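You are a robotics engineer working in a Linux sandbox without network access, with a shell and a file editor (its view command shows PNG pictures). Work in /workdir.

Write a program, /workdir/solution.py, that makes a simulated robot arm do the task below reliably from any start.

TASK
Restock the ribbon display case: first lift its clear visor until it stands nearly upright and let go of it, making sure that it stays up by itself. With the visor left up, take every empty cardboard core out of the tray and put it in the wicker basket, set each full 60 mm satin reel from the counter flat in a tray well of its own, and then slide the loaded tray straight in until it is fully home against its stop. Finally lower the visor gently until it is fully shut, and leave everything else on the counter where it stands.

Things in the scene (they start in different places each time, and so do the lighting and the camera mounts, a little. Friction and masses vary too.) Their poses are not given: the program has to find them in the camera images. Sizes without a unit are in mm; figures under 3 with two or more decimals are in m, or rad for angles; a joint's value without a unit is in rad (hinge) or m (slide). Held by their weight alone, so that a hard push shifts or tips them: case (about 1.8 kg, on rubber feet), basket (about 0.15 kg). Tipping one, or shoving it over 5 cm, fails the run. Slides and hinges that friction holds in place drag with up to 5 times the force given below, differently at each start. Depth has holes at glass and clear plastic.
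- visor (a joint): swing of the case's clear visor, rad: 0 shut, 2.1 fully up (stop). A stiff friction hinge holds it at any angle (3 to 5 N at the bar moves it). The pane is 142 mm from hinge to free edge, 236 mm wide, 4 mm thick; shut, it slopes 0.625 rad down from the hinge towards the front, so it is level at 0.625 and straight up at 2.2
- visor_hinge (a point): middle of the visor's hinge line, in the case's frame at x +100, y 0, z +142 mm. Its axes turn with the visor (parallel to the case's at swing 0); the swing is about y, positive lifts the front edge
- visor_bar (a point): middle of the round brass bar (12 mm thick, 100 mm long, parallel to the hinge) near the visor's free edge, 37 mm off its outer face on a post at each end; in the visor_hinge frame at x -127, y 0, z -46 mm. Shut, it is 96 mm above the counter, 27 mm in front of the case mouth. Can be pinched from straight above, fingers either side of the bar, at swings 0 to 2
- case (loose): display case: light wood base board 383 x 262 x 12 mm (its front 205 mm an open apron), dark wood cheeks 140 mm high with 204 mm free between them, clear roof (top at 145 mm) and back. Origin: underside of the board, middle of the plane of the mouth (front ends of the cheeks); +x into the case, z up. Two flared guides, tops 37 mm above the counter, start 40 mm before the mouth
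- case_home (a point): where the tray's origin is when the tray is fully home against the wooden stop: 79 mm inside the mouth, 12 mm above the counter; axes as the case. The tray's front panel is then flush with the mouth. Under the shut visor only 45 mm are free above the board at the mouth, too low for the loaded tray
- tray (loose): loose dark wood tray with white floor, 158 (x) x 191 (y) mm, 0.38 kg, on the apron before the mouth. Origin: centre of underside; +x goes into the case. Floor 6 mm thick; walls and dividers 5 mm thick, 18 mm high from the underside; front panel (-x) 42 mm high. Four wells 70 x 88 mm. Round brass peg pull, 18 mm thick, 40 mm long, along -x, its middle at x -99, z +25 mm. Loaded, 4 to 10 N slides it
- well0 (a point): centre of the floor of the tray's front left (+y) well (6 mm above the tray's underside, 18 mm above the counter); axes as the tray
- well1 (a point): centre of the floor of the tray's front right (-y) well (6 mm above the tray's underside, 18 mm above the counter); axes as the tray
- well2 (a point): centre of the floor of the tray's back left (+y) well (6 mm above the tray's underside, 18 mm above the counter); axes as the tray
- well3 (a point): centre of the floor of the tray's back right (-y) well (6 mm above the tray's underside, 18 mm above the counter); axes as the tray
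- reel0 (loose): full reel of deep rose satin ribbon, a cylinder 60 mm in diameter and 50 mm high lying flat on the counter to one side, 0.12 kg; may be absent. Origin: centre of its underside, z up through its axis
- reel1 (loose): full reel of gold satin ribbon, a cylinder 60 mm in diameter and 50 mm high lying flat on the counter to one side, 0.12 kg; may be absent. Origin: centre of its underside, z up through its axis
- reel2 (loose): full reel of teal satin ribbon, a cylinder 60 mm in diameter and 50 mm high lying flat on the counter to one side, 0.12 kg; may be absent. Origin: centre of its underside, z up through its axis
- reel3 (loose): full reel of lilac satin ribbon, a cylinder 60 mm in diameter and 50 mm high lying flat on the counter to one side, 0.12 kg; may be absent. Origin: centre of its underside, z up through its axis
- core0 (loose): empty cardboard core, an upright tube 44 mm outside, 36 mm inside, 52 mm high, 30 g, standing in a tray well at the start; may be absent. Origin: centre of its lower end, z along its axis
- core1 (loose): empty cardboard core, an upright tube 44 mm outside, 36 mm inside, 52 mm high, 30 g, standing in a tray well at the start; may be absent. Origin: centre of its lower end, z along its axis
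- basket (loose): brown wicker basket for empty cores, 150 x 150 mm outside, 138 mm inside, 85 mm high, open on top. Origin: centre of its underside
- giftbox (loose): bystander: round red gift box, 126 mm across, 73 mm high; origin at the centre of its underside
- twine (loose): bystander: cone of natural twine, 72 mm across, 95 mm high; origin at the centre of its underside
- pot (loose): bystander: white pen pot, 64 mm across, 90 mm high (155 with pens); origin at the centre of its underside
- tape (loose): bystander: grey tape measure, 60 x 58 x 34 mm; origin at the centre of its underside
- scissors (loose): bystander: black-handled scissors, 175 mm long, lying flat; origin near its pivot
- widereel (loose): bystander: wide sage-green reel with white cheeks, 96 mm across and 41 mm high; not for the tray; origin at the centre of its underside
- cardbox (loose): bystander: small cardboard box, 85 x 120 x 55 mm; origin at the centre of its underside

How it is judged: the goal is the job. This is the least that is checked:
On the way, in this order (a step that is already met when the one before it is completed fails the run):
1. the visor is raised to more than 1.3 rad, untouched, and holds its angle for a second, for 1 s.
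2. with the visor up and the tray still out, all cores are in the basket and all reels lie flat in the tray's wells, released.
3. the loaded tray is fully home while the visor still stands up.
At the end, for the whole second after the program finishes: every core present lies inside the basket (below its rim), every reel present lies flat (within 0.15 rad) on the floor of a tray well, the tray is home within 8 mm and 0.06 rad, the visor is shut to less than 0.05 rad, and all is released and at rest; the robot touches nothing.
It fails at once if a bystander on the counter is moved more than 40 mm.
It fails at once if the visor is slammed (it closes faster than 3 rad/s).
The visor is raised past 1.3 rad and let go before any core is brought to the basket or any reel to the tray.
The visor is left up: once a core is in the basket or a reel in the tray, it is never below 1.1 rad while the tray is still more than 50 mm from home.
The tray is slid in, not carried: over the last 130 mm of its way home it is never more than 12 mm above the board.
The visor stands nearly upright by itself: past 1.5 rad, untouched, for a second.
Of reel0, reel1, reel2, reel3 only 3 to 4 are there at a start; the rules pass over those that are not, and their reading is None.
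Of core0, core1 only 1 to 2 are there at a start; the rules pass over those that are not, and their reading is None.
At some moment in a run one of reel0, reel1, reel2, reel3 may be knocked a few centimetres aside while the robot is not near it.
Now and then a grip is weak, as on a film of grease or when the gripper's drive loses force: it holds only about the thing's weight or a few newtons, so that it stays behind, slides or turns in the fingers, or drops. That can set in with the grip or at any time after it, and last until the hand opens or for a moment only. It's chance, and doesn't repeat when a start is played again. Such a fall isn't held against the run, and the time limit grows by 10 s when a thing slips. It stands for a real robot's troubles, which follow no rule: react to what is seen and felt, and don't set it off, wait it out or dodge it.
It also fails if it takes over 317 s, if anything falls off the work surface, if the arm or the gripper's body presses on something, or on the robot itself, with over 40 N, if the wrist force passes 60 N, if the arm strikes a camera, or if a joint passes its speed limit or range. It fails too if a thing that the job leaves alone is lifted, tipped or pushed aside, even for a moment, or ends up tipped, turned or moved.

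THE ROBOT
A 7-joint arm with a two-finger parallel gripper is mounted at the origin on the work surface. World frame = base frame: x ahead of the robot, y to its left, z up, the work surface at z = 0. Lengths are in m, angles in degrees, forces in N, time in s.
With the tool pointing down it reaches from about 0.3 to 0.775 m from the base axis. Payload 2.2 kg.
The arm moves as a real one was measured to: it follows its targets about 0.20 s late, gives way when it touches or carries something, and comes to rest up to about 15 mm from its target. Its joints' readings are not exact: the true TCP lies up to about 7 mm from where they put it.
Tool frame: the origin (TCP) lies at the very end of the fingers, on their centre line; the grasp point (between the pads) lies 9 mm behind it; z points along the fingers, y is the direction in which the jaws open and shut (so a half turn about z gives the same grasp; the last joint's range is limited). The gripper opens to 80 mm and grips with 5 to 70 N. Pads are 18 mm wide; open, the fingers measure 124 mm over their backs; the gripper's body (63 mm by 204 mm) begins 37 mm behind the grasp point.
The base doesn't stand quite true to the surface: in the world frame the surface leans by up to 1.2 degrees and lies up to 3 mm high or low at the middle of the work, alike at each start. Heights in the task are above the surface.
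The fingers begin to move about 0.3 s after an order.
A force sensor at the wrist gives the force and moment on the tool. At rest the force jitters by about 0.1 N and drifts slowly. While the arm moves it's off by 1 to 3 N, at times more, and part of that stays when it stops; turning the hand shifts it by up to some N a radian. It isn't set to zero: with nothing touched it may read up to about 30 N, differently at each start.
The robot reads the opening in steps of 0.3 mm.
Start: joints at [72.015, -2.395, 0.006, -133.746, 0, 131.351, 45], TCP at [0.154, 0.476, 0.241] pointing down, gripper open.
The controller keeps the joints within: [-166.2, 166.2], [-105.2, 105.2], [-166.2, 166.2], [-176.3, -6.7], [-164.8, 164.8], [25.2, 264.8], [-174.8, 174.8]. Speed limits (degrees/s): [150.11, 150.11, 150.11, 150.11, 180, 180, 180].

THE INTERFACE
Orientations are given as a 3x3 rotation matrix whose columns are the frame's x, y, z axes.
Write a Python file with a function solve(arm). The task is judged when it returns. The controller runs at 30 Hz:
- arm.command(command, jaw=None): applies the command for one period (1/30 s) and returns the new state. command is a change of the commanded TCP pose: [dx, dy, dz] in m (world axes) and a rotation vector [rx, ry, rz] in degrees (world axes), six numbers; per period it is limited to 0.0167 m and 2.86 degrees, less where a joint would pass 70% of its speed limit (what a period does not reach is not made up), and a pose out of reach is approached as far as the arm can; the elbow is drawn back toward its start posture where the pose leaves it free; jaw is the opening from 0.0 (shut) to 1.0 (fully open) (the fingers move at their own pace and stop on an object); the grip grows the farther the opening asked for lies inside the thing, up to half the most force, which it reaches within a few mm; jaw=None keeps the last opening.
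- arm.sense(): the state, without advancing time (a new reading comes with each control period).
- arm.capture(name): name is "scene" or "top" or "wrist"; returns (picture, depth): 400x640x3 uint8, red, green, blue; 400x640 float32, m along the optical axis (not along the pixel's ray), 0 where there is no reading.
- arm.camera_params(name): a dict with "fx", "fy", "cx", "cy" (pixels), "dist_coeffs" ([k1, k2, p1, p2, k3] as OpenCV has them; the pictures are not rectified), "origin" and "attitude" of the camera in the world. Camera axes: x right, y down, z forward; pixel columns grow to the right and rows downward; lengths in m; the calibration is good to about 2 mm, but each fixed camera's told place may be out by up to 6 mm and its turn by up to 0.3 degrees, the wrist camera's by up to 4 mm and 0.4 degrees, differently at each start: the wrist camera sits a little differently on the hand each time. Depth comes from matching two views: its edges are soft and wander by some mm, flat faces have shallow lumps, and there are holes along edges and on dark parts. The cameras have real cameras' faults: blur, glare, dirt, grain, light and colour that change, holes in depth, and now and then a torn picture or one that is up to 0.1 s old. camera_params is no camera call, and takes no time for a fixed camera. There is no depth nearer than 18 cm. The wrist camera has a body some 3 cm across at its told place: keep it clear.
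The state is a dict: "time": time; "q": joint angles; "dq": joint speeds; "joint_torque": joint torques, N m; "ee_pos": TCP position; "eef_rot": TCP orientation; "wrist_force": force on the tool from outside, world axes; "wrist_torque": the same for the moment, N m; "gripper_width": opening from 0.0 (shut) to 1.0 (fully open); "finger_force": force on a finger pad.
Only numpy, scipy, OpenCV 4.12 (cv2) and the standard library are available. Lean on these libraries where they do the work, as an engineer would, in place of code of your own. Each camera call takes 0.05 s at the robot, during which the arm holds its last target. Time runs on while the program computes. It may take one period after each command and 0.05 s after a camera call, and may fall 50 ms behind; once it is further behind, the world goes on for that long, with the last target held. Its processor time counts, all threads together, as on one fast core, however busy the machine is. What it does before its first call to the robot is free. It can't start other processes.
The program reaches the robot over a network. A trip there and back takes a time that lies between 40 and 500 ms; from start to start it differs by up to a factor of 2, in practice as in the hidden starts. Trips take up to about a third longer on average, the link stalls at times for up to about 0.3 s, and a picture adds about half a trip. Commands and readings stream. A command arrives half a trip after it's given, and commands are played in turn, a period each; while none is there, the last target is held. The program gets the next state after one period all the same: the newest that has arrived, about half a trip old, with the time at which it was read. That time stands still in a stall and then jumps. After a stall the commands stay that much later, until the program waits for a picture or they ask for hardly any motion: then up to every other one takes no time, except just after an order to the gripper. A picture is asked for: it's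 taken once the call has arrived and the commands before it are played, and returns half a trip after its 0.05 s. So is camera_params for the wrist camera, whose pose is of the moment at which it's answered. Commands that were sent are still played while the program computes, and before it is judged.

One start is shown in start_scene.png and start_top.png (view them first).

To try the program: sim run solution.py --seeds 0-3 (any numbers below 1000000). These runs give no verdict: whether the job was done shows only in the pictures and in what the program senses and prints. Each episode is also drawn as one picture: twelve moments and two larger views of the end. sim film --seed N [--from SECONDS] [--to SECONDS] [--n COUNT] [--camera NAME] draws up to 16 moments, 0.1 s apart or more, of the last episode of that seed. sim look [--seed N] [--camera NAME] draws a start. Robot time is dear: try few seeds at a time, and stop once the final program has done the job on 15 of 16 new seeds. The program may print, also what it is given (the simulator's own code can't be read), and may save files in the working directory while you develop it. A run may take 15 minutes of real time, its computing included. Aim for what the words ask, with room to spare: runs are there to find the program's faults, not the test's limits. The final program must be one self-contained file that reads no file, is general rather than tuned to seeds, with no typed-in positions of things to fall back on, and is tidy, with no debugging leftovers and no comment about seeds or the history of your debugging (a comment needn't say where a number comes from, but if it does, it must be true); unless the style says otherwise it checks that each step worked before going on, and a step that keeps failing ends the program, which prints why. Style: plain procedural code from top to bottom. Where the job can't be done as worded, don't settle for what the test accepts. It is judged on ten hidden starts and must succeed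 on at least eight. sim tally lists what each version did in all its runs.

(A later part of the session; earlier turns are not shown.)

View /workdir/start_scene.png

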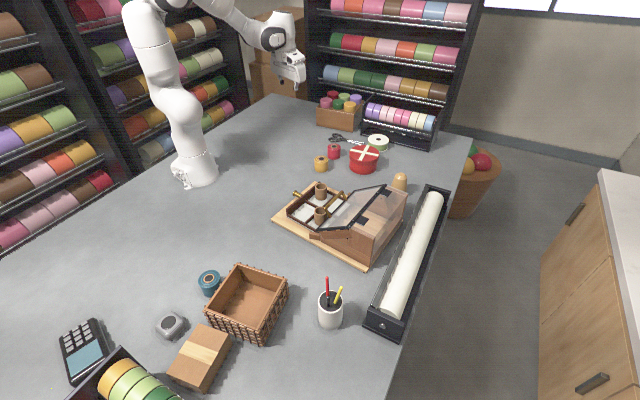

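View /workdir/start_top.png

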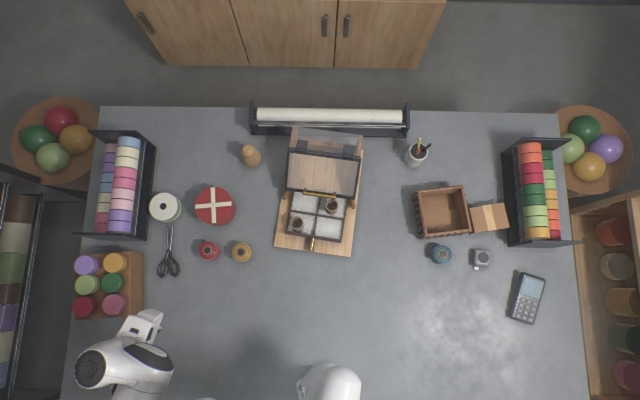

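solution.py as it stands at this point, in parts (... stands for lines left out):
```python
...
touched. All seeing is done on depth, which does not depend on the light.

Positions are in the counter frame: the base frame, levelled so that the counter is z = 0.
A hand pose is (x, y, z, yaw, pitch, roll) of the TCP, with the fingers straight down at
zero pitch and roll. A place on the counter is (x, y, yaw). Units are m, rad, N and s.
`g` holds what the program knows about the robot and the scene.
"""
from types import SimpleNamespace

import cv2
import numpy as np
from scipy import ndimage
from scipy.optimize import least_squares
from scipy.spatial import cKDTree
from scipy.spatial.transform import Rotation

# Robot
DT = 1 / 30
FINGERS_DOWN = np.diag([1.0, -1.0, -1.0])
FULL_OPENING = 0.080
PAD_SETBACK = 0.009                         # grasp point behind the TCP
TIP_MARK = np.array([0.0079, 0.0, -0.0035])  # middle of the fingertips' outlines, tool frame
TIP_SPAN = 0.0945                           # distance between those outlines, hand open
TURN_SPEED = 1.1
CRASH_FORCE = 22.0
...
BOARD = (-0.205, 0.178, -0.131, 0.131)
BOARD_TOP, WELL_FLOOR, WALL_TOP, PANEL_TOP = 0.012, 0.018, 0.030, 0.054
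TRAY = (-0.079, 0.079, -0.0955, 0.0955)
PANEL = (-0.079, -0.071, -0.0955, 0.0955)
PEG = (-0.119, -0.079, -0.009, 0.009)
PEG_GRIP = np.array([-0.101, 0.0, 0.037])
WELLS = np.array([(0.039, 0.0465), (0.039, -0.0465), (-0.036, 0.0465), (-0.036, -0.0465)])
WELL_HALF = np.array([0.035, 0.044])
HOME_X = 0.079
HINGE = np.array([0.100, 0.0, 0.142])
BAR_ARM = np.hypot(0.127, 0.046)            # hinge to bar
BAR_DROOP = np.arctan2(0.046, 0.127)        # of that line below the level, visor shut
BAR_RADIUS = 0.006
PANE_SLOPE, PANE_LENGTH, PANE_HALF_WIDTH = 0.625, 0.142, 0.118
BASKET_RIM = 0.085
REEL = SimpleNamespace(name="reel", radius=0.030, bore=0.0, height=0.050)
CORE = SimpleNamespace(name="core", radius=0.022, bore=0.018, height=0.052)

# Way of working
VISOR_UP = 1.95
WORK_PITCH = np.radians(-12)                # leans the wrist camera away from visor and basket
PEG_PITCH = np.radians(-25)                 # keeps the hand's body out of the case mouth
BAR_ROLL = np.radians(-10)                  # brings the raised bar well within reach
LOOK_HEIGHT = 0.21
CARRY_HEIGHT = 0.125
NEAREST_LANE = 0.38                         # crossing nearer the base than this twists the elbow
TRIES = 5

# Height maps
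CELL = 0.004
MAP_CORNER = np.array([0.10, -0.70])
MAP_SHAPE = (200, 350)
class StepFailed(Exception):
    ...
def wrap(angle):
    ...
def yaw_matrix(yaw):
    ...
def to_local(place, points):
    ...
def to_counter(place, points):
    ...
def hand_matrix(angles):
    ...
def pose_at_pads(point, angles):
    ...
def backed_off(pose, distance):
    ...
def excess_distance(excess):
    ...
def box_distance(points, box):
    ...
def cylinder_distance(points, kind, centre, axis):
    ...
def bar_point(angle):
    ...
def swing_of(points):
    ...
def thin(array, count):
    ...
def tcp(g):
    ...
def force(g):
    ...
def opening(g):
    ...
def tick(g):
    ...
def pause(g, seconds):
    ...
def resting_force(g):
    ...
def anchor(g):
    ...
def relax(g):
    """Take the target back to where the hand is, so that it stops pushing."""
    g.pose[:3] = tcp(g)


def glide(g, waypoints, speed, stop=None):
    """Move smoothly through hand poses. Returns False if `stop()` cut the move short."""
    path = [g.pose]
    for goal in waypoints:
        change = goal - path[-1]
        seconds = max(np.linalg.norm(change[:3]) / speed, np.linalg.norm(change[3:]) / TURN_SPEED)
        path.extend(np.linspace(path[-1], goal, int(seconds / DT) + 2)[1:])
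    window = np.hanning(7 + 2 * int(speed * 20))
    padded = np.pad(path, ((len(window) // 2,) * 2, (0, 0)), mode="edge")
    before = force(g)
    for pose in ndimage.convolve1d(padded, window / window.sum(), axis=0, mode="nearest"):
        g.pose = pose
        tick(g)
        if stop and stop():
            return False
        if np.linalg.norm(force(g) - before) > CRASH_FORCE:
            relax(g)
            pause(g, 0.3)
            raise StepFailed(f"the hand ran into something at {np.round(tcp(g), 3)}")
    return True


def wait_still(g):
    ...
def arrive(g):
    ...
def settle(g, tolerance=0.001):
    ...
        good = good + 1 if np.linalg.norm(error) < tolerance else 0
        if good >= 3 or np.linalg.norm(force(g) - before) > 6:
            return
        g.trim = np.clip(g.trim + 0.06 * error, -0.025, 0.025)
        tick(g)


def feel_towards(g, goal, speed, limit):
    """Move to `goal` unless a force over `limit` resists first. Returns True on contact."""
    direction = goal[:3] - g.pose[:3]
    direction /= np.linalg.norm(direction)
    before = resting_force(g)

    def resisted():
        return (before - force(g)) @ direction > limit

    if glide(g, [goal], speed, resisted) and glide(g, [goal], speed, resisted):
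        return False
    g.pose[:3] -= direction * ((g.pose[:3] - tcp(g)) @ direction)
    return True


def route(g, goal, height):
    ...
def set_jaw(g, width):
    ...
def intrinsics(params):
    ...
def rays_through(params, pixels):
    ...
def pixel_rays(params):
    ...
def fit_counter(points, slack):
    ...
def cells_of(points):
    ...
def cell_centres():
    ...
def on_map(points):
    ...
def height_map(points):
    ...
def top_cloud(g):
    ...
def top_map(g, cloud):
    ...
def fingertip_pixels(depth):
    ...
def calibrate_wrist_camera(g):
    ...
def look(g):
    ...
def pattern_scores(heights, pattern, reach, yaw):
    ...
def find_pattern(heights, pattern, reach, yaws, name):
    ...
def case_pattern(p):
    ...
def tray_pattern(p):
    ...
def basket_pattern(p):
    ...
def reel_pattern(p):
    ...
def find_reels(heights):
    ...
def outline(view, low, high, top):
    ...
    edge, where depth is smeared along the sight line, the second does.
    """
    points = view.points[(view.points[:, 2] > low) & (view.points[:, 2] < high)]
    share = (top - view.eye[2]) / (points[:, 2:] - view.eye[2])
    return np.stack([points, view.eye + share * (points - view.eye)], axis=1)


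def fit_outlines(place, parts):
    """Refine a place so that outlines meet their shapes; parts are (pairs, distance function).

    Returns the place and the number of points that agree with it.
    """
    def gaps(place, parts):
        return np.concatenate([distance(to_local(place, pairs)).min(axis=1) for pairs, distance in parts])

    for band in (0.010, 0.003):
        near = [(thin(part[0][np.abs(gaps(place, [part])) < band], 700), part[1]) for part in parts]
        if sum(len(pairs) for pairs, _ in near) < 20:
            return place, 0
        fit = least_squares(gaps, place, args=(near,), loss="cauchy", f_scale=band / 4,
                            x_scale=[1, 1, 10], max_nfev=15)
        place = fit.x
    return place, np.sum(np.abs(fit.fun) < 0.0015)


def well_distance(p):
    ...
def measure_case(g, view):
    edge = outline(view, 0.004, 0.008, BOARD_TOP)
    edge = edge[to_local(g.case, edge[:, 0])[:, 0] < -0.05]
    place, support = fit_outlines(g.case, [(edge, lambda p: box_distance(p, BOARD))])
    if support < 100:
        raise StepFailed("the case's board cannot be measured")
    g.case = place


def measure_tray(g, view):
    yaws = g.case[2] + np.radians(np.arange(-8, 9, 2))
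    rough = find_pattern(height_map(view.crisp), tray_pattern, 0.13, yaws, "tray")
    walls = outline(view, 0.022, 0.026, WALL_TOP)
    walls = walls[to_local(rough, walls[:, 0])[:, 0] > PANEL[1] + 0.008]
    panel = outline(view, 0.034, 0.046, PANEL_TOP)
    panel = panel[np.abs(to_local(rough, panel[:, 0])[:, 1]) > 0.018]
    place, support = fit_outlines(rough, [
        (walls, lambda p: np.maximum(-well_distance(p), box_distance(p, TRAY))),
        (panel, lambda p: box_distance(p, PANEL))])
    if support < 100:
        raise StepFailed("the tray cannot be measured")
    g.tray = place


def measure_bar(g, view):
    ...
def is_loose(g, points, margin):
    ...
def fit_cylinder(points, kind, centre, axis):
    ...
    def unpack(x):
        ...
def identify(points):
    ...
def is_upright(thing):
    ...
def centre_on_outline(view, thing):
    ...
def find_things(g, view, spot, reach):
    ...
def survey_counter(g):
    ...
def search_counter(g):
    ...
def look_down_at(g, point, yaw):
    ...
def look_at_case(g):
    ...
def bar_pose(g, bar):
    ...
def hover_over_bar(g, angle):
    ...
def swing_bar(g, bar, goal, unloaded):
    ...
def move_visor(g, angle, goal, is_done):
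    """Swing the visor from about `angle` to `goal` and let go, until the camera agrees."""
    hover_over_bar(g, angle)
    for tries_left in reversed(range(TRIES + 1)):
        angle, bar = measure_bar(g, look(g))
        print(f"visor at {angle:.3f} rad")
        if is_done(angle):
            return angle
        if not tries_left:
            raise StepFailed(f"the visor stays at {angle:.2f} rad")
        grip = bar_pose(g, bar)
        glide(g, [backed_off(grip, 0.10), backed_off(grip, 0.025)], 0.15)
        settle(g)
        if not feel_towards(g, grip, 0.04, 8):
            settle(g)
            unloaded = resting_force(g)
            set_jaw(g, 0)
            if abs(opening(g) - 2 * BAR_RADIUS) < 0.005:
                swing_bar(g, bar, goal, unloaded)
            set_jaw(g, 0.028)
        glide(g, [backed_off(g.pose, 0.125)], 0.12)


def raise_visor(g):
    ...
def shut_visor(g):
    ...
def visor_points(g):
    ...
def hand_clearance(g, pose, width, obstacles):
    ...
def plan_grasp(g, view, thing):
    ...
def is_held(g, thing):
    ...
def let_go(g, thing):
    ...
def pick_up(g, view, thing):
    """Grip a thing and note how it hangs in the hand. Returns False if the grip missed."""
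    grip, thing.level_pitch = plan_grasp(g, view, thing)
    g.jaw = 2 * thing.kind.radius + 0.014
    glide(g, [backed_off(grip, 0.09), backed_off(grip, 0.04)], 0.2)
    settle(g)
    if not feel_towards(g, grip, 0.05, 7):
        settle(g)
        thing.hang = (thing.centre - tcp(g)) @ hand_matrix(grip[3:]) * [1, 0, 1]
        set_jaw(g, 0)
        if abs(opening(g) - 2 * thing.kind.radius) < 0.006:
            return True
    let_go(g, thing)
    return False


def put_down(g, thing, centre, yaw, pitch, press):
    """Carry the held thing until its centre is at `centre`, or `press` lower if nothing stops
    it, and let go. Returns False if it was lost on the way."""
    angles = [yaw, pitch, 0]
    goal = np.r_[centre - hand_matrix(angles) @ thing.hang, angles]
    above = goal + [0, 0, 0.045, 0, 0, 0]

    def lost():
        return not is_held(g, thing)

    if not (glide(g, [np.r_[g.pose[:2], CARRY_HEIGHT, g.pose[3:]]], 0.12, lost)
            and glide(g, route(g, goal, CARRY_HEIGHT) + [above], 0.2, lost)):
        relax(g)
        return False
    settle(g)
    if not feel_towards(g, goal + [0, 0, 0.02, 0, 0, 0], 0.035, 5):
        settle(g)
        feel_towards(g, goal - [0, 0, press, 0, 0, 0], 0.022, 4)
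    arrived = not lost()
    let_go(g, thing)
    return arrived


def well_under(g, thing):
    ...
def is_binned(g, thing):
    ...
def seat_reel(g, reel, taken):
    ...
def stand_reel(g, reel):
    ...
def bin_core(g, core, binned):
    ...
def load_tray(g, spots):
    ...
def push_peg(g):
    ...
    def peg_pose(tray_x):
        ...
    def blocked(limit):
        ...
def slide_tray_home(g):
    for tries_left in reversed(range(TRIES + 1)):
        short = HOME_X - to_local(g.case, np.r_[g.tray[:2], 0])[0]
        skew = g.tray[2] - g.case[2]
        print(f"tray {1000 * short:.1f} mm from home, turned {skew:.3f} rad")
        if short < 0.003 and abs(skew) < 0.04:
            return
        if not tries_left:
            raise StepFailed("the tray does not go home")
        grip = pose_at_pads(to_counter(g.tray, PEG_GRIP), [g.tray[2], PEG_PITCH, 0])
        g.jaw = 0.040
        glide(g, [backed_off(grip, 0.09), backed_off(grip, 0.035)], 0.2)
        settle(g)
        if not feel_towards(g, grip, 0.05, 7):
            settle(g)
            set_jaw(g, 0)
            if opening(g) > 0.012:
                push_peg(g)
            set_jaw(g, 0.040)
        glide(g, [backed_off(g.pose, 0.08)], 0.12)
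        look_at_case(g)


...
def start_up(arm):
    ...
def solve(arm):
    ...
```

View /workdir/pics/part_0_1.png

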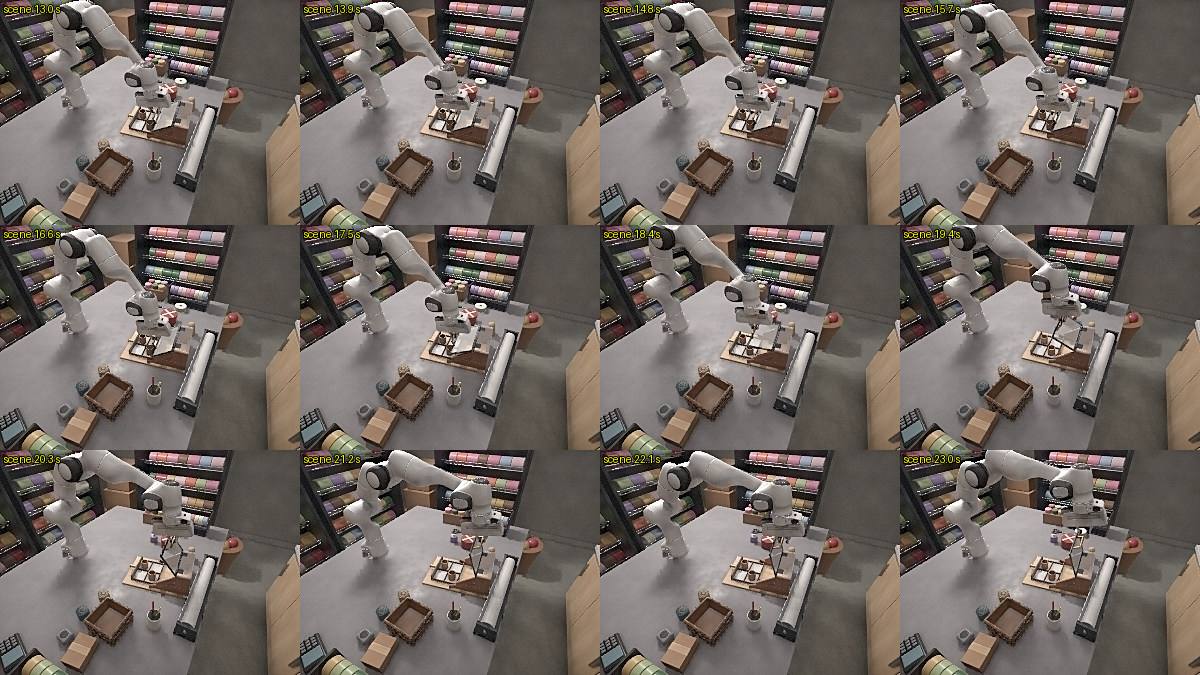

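```bash
cd /workdir; cat > ed.py <<'E'
import re
class Ed:
    def __init__(s): s.s=open('solution.py').read()
    def rep(s,a,b):
        assert s.s.count(a)==1,(s.s.count(a),a)
        s.s=s.s.replace(a,b)
    def fn(s,name,new):
        m=re.search(r'^def '+name+r'\(.*?(?=^\S|\Z)',s.s,re.S|re.M); m2=re.compile(r'\n\n\n(?=\S)|\n\Z').search(s.s,m.start())
        s.s=s.s[:m.start()]+(new.strip('\n') if new else '')+(s.s[m2.start():] if new else s.s[m2.end():])
    def save(s): open('solution.py','w').write(s.s)
E
python3 - <<'E'
from ed import Ed
e=Ed()
e.fn('settle','')
e.fn('feel_towards','''
def approach(g, goal, speed, limit, landing=0.0):
    """Steer the hand in to `goal`, unless a force over `limit` resists. Returns True on contact.

    The joints stick and give, so the target is led by where the hand is predicted to end up,
    and it holds back while the hand is off to one side. With `landing`, it goes on that far
    past the goal to find the contact.
    """
    arrive(g)
    before = resting_force(g)
    way = goal[:3] - g.pose[:3]
    way /= np.linalg.norm(way)
    sent = deque([g.sent_position] * LAG_TICKS, LAG_TICKS)
    g.trim, g.pose = g.trim + g.pose[:3] - tcp(g), np.r_[tcp(g), goal[3:]]
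    for _ in range(round(7 / DT)):
        error = goal[:3] - tcp(g)
        ahead = error @ way
        aside = np.linalg.norm(error - ahead * way)
        if (before - force(g)) @ way > limit or np.linalg.norm(before - force(g)) > 2.5 * limit:
            relax(g)
            return True
        if ahead + landing < 0.0015 and (landing or aside < 0.002):
            break
        expected = error - (g.sent_position - sent[0])
        lead = expected @ way
        pace = speed * np.clip((ahead + 0.010) / 0.040, 0.45, 1)
        pace *= np.clip(2 - aside / (0.0015 + 0.06 * max(ahead - 0.018, 0)), 0.2, 1)
        g.pose[:3] += way * np.clip(0.3 * (lead + landing), -pace * DT, pace * DT)
        g.trim = g.trim + 0.4 * (expected - lead * way)
        sent.append(g.sent_position)
        tick(g)
    g.trim, g.pose = g.trim + g.pose[:3] - tcp(g), np.r_[tcp(g), goal[3:]]
    return False
''')
e.rep("from types import","from collections import deque\nfrom types import")
e.rep("FINGERS_DOWN = np","LAG_TICKS = 11                              # from a command to the reading that shows it\nFINGERS_DOWN = np")
e.rep('''    """Take the target back to where the hand is, so that it stops pushing."""
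    g.pose[:3] = tcp(g)''','''    """Take the target back to where the hand is, so that it stops pushing."""
    g.pose, g.trim = np.r_[tcp(g), g.pose[3:]], np.zeros(3)''')
e.rep('''    before = force(g)
    for pose in ndimage''','''    before = force(g)
    for pose in ndimage''')
e.rep('''        g.pose = pose
        tick(g)''','''        g.pose, g.trim = pose, 0.9 * g.trim
        tick(g)''')
e.rep("BAR_ROLL = np.radians(-10)                  # brings the raised bar well within reach","BAR_ROLLS = np.radians([-24, -3])           # hand's roll, visor shut and up: it turns with the bar")
e.fn('bar_pose','''
def bar_pose(g, bar, depth=0.0):
    """The hand pose that has the bar `depth` past the grasp point, towards the palm."""
    roll = np.interp(swing_of(bar), [0, VISOR_UP], BAR_ROLLS)
    return backed_off(pose_at_pads(to_counter(g.case, bar), [g.case[2] + np.pi / 2, 0, roll]), -depth)
''')
e.fn('swing_bar','''
def swing_bar(g, goal, unloaded):
    """Lead the gripped bar round the hinge to `goal`, or until a stop or a lost grip ends it.

    Along the line to the hinge the hand yields to force, except that it bears down a little
    over the top of the arc, where the hinge's drag would otherwise shift the case.
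    """
    def pads():
        return to_local(g.case, tcp(g) - PAD_SETBACK * hand_matrix(g.pose[3:])[:, 2])

    angle = swing_of(pads())
    sense = np.sign(goal - angle)
    give = np.linalg.norm((pads() - HINGE)[::2]) - BAR_ARM
    drags = []
    for count in range(round(14 / DT)):
        actual = swing_of(pads())
        outward = (bar_point(actual) - HINGE) / BAR_ARM
        load = (force(g) - unloaded) @ yaw_matrix(g.case[2])
        drag = -sense * load @ np.cross([0, 1, 0], outward)
        left = sense * (goal - actual)
        if left > 0.25:
            drags.append(drag)
        usual = np.median(drags[-30:]) if len(drags) > 20 else 10
        if left < 0.02 or opening(g) < BAR_RADIUS or drag > 30 or (left < 0.2 and drag > usual + 6):
            break
        bearing_down = np.interp(actual, [1.1, 1.6], [0, 0.6 * usual])
        give = np.clip(give + 0.002 * DT * (load @ outward - bearing_down), -0.03, 0.03)
        angle += sense * DT * min(0.4, 0.03 * (count + 1), 0.08 + 1.0 * left)
        g.pose = bar_pose(g, bar_point(angle) + give * outward)
        tick(g)
    relax(g)
    pause(g, 0.3)
    relax(g)
''')
e.rep('''        grip = bar_pose(g, bar)
        glide(g, [backed_off(grip, 0.10), backed_off(grip, 0.025)], 0.15)
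        settle(g)
        if not feel_towards(g, grip, 0.04, 8):
            settle(g)
            unloaded = resting_force(g)
            set_jaw(g, 0)
            if abs(opening(g) - 2 * BAR_RADIUS) < 0.005:
                swing_bar(g, bar, goal, unloaded)
''','''        grip = bar_pose(g, bar, 0.003 if goal > angle else 0)
        glide(g, [backed_off(grip, 0.10), backed_off(grip, 0.05)], 0.15)
        if not approach(g, grip, 0.045, 7):
            unloaded = resting_force(g)
            set_jaw(g, BAR_PINCH)
            if opening(g) > BAR_PINCH:
                swing_bar(g, goal, unloaded)
''')
e.rep("LOOK_HEIGHT = ","BAR_PINCH = 0.010\nLOOK_HEIGHT = ")
e.rep('''backed_off(grip, 0.04)], 0.2)
    settle(g)
    if not feel_towards(g, grip, 0.05, 7):
        settle(g)
        thing.hang = (thing.centre - tcp(g)) @ hand_matrix(grip[3:]) * [1, 0, 1]
        set_jaw(g, 0)
''','''backed_off(grip, 0.06)], 0.2)
    if not approach(g, grip, 0.055, 7):
        set_jaw(g, 0)
        thing.hang = (thing.centre - tcp(g)) @ hand_matrix(grip[3:]) * [1, 0, 1]
''')
e.rep('''    settle(g)
    if not feel_towards(g, goal + [0, 0, 0.02, 0, 0, 0], 0.035, 5):
        settle(g)
        feel_towards(g, goal - [0, 0, press, 0, 0, 0], 0.022, 4)
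''','''    approach(g, goal, 0.045, 4, press)
''')
e.rep("above = goal + [0, 0, 0.045, 0, 0, 0]","above = goal + [0, 0, 0.06, 0, 0, 0]")
e.rep('''backed_off(grip, 0.035)], 0.2)
        settle(g)
        if not feel_towards(g, grip, 0.05, 7):
            settle(g)
''','''backed_off(grip, 0.055)], 0.2)
        if not approach(g, grip, 0.055, 7):
''')
# case measurement: wider capture range, and re-measured at every bar look
e.rep("for band in (0.010, 0.003):","for band in bands:")
e.rep("def fit_outlines(place, parts):","def fit_outlines(place, parts, bands):")
e.rep("box_distance(p, BOARD))])","box_distance(p, BOARD))], (0.04, 0.012, 0.003))")
e.rep("box_distance(p, PANEL))])","box_distance(p, PANEL))], (0.010, 0.003))")
e.rep("edge = edge[to_local(g.case, edge[:, 0])[:, 0] < -0.05]","edge = edge[to_local(g.case, edge[:, 0])[:, 0] < -0.05]")
e.save()
w=open('wrap.txt').read()
w=w.replace("""_w('feel_towards',lambda r,g,goal,*a:f"contact {_f(tcp(g)-goal[:3])}" if r else None)""","""_w('approach',lambda r,g,goal,*a:f"{'contact' if r else ''} {_f(tcp(g)-goal[:3])} {_D['ev'][-1][2]-_D['ev'][-1][1]:.1f}s")""").replace("'settle push","'push").replace("""lambda r,*a:f"{r:.3f}")""","""lambda r,g,*a:_f(to_local(g.case,tcp(g))))""")
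open('wrap.txt','w').write(w)
E
cat > inj1.txt <<'E'
_sw=swing_bar
def swing_bar(g,goal,un):
    if goal>0:
        for j in [.008,.009,.0095,.0105,.011,.010]:
            set_jaw(g,j);print(j,opening(g),g.state['finger_force'])
    _D['un']=_D.get('un',[])+[(un,g.case.copy())]
    _sw(g,goal,un)
def _solve(arm):
    g, spots = start_up(arm);look_at_case(g);raise_visor(g);look_at_case(g);shut_visor(g);look_at_case(g)
E
cat > sw.py <<'E'
import pickle,sys,numpy as np,solution as S
np.set_printoptions(precision=1,suppress=True,linewidth=200,floatmode='fixed')
for n in sys.argv[1:]:
  D=pickle.load(open(f'data/r_{n}.pkl','rb'));L=D['log']
  for nm,a,b in D['ev']:
    if nm!='swing_bar':continue
    g=[v for v in D['views'] if v['t']<a][-1]['g'];ta=[e[2] for e in D['ev'] if e[0]=='approach' and e[2]<a][-1]
    un=L[(L[:,0]>ta)][:4,10:13].mean(0);M=L[(L[:,0]>a)&(L[:,0]<b)][::11];o=[]
    for r in M:
        p=S.to_local(g['case'],r[7:10]-.009*S.hand_matrix(r[4:7])[:,2]);th=S.swing_of(p);out=(S.bar_point(th)-S.HINGE)/S.BAR_ARM;F=(r[10:13]-un)@S.yaw_matrix(g['case'][2])
        o.append([th*10,-F@np.cross([0,1,0],out),F@out,F[1],1e3*(np.linalg.norm((p-S.HINGE)[::2])-S.BAR_ARM),r[13]*1e3,r[25]])
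    print(n,round(a,1),round(b,1))
    for k,x in zip(['th10','T','N','Fy','dr','w','ff'],np.array(o).T):print(f'{k:5}',' '.join(f'{v:5.1f}' for v in x))
E
cat solution.py wrap.txt inj1.txt > dev.py; sim run dev.py --seeds 1; python3 sw.py 0.31595
```

```text
seed 1: ran (56.61 s, 1.31 s of it while the program computed)
  peaks (forces smoothed over 0.04 s; joint_speed as a share of its limit): {'wrist_N': 19.61, 'joint_speed': 0.58}
  printed:
    [   5.8]    measure_tray case [630.3  26.8 139.3] tray-in-case [-81.   -1.8] -16 z 9.7
    [   8.9]    measure_bar [-24.6   0.   96.2] off [2.2 0.  0.8]
    [   8.9] visor at -0.004 rad
    [  12.5]    approach  [ 0.3 -0.2  1.7] 2.7s
    [  14.2] 0.008 0.010939627329192547 34.99970253556967
    [  14.9] 0.009 0.010939627329192547 34.99973350670189
    [  15.5] 0.0095 0.010939627329192547 34.99997385777533
    [  16.3] 0.0105 0.011281490683229813 27.675992846488953
    [  17.0] 0.011 0.011281490683229813 16.286836713552475
    [  17.7] 0.01 0.010939627329192547 34.999848674051464
    [  23.8]    swing_bar [109.8   0.7 273.3]
    [  26.9]    measure_bar [109.4   0.  277.7] off [0.1 0.  0.9]
    [  26.9] visor at 1.987 rad
    [  28.3]    measure_bar [109.3   0.  277.7] off [0.1 0.  1. ]
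    [  31.7]    measure_tray case [643.4  30.3 140.6] tray-in-case [-80.9  -2. ] -17 z 9.8
    [  36.0]    measure_bar [ 96.    0.  277.7] off [-0.   0.   0.7]
    [  36.0] visor at 1.889 rad
    [  41.0]    approach  [0.2 0.  1.5] 4.0s
    [  48.1]    swing_bar [-18.8   1.4  83.8]
    [  52.2]    measure_bar [-25.1   0.   96.9] off [2.  0.  0.7]
    [  52.2] visor at 0.001 rad
    [  55.0]    measure_tray case [643.4  30.3 140.1] tray-in-case [-81.1  -2.1] -16 z 9.8
    /workdir/data/r_0.31595.pkl
seed 1 drawn, picture: /workdir/pics/film_24_1.png
1 run
0.31595 17.7 23.8
th10   -0.2  -0.2  -0.2   0.3   1.5   2.7   4.0   5.3   6.8   8.4  10.1  11.7  13.2  14.9  16.6  18.2  19.5
T      -3.5  -3.4   6.1  11.1  11.6  12.5  11.4  12.3  12.0  11.8  11.8  11.0  11.0  11.0  11.1  11.3  12.0
N       4.5   3.1  -0.5  -1.9  -0.5  -0.1   1.8   2.2   2.4  -1.4  -0.5  -2.2  -0.8   2.1   3.8   9.0   7.2
Fy      0.5   0.5  -0.2  -1.7  -2.0  -1.9  -1.2  -0.8  -1.1  -0.8  -1.9  -1.5  -0.2  -0.7  -0.0  -0.2   0.5
dr     -2.5  -2.5  -2.8  -3.0  -3.1  -3.1  -3.0  -2.8  -3.8  -5.2  -4.0  -5.9  -7.4  -4.5  -1.3   2.1   4.9
w      10.9  10.9  10.9  10.9  10.9  10.9  10.9  10.9  10.9  10.9  10.9  10.9  10.9  10.9  10.9  10.9  10.9
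ff     35.0  35.0  35.0  35.0  35.0  35.0  35.0  35.0  35.0  35.0  35.0  35.0  35.0  35.0  35.0  35.0  35.0
0.31595 42.0 48.1
th10   18.9  18.9  18.9  18.3  17.3  16.2  14.8  13.3  11.6   9.9   8.2   6.8   5.0   3.3   1.7   0.4  -0.4
T       6.4   6.0  -2.4  -5.1  -9.2  -9.5  -8.3  -9.1  -8.6  -8.8  -8.8  -9.4  -8.4  -9.0  -9.0  -9.7 -19.6
N       2.3   3.4   4.4   3.1   2.7   3.0   8.8   9.3   6.0   3.5  -2.3   0.1  -0.3  -0.4  -2.8  -3.1   3.1
Fy      0.5   0.5   1.9   1.5   1.3   1.4   2.0   2.6   2.0   2.8   2.0   2.6   3.1   1.8   2.6   2.4   3.2
dr      0.6   0.5   0.4   0.4   0.1   0.1  -0.1  -0.7  -1.7  -2.6  -2.8  -2.6  -3.0  -3.1  -3.0  -2.8  -2.5
w      10.9  10.9  10.9  10.9  10.9  10.9  10.9  10.9  10.9  10.9  10.9  10.9  10.9  10.9  10.9  10.9  10.9
ff     35.0  35.0  35.0  35.0  35.0  35.0  35.0  35.0  35.0  35.0  35.0  35.0  35.0  35.0  35.0  35.0  35.0
```

```bash
cd /workdir; cat > off.py <<'E'
import pickle,numpy as np,solution as S
from types import SimpleNamespace as N
np.set_printoptions(precision=4,suppress=True,linewidth=200)
def load(n):
    D=pickle.load(open(f'data/r_{n}.pkl','rb'))
    return D,[(N(**v['g']),N(t=v['t'],points=v['points'].astype(float),crisp=v['crisp'].astype(float),eye=v['eye'])) for v in D['views']]
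E
python3 - <<'E'
from off import *
D,V=load('0.31595')
for g,v in V:
    try: S.measure_case(g,v)
    except Exception as e: print(e)
    try: a,b=S.measure_bar(g,v);print(round(v.t),g.case,a,b,S.to_counter(g.case,b))
    except Exception as e: print(g.case,e)
E
python3 - <<'E'
from ed import Ed
e=Ed()
e.rep("        bearing_down =","        g.jaw = np.interp(actual,[0.7,1.1],[0.0111,0.0115])\n        bearing_down =")
e.rep("BAR_PINCH = 0.010","BAR_PINCH = 0.0111")
e.rep("if opening(g) > BAR_PINCH:","if g.state['finger_force'] > 4:")
e.rep("or opening(g) < BAR_RADIUS or","or g.state['finger_force'] < -1 or")
e.save()
E
cat > inj1.txt <<'E'
def _solve(arm):
    g, spots = start_up(arm);look_at_case(g);raise_visor(g);look_at_case(g);shut_visor(g);look_at_case(g)
E
cat solution.py wrap.txt inj1.txt > dev.py; sim run dev.py --seeds 1 > o.txt; cat o.txt; python3 sw.py $(grep -oP 'r_\K0\.\d+' o.txt)
```

```text
6 [0.6303 0.0268 0.1393] 0.0012837328496911882 [-0.0264  0.      0.0964] [0.6042 0.0232 0.0964]
9 [0.6322 0.0268 0.1414] 0.0003192842073849733 [-0.0265  0.      0.0962] [0.606  0.0231 0.0962]
27 [0.6445 0.0334 0.1243] 1.878078887886093 [0.0945 0.     0.2777] [0.7383 0.0451 0.2777]
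28 [0.6448 0.033  0.125 ] 1.8755698730148347 [0.0942 0.     0.2777] [0.7383 0.0448 0.2777]
[0.6434 0.0303 0.1406] the visor's bar cannot be seen
36 [0.6443 0.0335 0.1205] 1.8789778989097616 [0.0947 0.     0.2777] [0.7382 0.0449 0.2777]
52 [0.645  0.0308 0.1429] 0.005862980919537741 [-0.0268  0.      0.0969] [0.6185 0.027  0.0969]
55 [0.6434 0.0303 0.1401] 0.005347193786037596 [-0.0266  0.      0.0969] [0.617  0.0266 0.0969]
seed 1: ran (51.02 s, 1.37 s of it while the program computed)
  peaks (forces smoothed over 0.04 s; joint_speed as a share of its limit): {'wrist_N': 22.04, 'joint_speed': 0.57}
  printed:
    [   5.7]    measure_tray case [630.4  27.  139.7] tray-in-case [-81.1  -1.9] -16 z 9.7
    [   8.8]    measure_bar [-24.6   0.   96.7] off [2.3 0.  0.8]
    [   8.8] visor at -0.001 rad
    [  12.6]    approach  [ 0.3 -0.2  1.7] 2.7s
    [  19.6]    swing_bar [109.8  -1.1 274.9]
    [  22.7]    measure_bar [109.6   0.  277.7] off [0.1 0.  1. ]
    [  22.7] visor at 1.989 rad
    [  24.1]    measure_bar [109.6   0.  277.7] off [0.1 0.  1. ]
    [  27.4]    measure_tray case [630.7  26.5 137.1] tray-in-case [-81.   -1.9] -15 z 9.8
    [  31.5]    measure_bar [109.3   0.  277.7] off [0.1 0.  0.9]
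    [  31.5] visor at 1.987 rad
    [  36.1]    approach  [-1.9  0.1  0.7] 3.6s
    [  43.4]    swing_bar [-18.7   1.1  84.1]
    [  46.6]    measure_bar [-24.9   0.   96.1] off [1.9 0.  0.7]
    [  46.6] visor at -0.005 rad
    [  49.4]    measure_tray case [630.9  27.2 141.1] tray-in-case [-81.2  -2. ] -19 z 9.9
    /workdir/data/r_0.31595.pkl
seed 1 drawn, picture: /workdir/pics/film_25_1.png
1 run
0.31595 13.5 19.6
th10   -0.2  -0.2  -0.2   0.5   1.9   3.2   4.5   5.7   7.2   8.8  10.6  12.2  13.9  15.5  17.1  18.7  19.7
T      -4.4  -3.1   9.0  10.3  10.4  10.1  10.8  10.7  10.5  10.5  10.2   9.2   9.2   8.4   8.2   8.5   7.8
N       4.7   3.1  -2.5  -0.6  -0.5  -0.0   1.2   3.4   3.9   0.6  -2.9   0.4   1.4   2.8   3.8   4.2   4.7
Fy      0.5   0.5  -1.0  -1.5  -1.7  -1.6  -0.4  -1.5  -1.2  -1.3  -1.3  -1.1  -1.3  -1.2  -1.7  -1.2  -1.0
dr     -2.7  -2.7  -2.9  -3.1  -3.1  -3.0  -2.8  -2.5  -2.0  -1.4  -0.1   1.0   2.3   3.6   4.9   6.2   7.1
w      11.3  11.3  11.3  11.3  11.3  11.3  11.3  11.3  11.3  11.3  11.6  11.6  11.6  11.6  11.6  11.6  11.6
ff     14.1  14.1  14.2  14.2  14.2  14.2  14.2  14.2  14.2  14.2  11.4   8.0   6.9   7.1   7.3   7.4   7.4
0.31595 37.1 43.4
th10   19.9  19.9  19.8  19.5  18.3  16.9  15.5  13.9  12.2  10.9   9.1   7.7   6.3   4.6   2.9   1.3   0.1  -0.4
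T       5.9   5.9  -0.9  -8.4  -8.2  -7.6  -7.0  -7.2  -6.9  -7.4  -7.1  -7.7  -7.7  -8.0  -7.9  -8.2  -7.5 -19.2
N       1.9   1.9   4.3   2.2   2.6   4.3   6.6   6.5   4.1   5.2   2.7  -3.4  -0.7   0.5   0.1  -3.4  -2.6   5.1
Fy      0.0   0.2   1.8   0.7   0.9   1.5   1.7   1.6   1.0   1.8   2.8   1.6   1.5   1.1   1.4   2.2   1.7   2.6
dr      1.1   1.1   0.9   0.7   0.9   1.0   0.5  -0.7  -1.7  -2.4  -3.1  -2.9  -2.6  -3.0  -3.1  -3.1  -2.9  -2.9
w      11.3  11.6  11.6  11.6  11.6  11.6  11.6  11.6  11.6  11.6  11.6  11.6  11.6  11.3  11.3  11.3  11.3  11.3
ff     14.2   8.5   6.2   6.5   6.7   6.8   6.7   6.6   6.5   6.4   6.3   8.5  11.7  14.2  14.2  14.3  14.3  14.2
```

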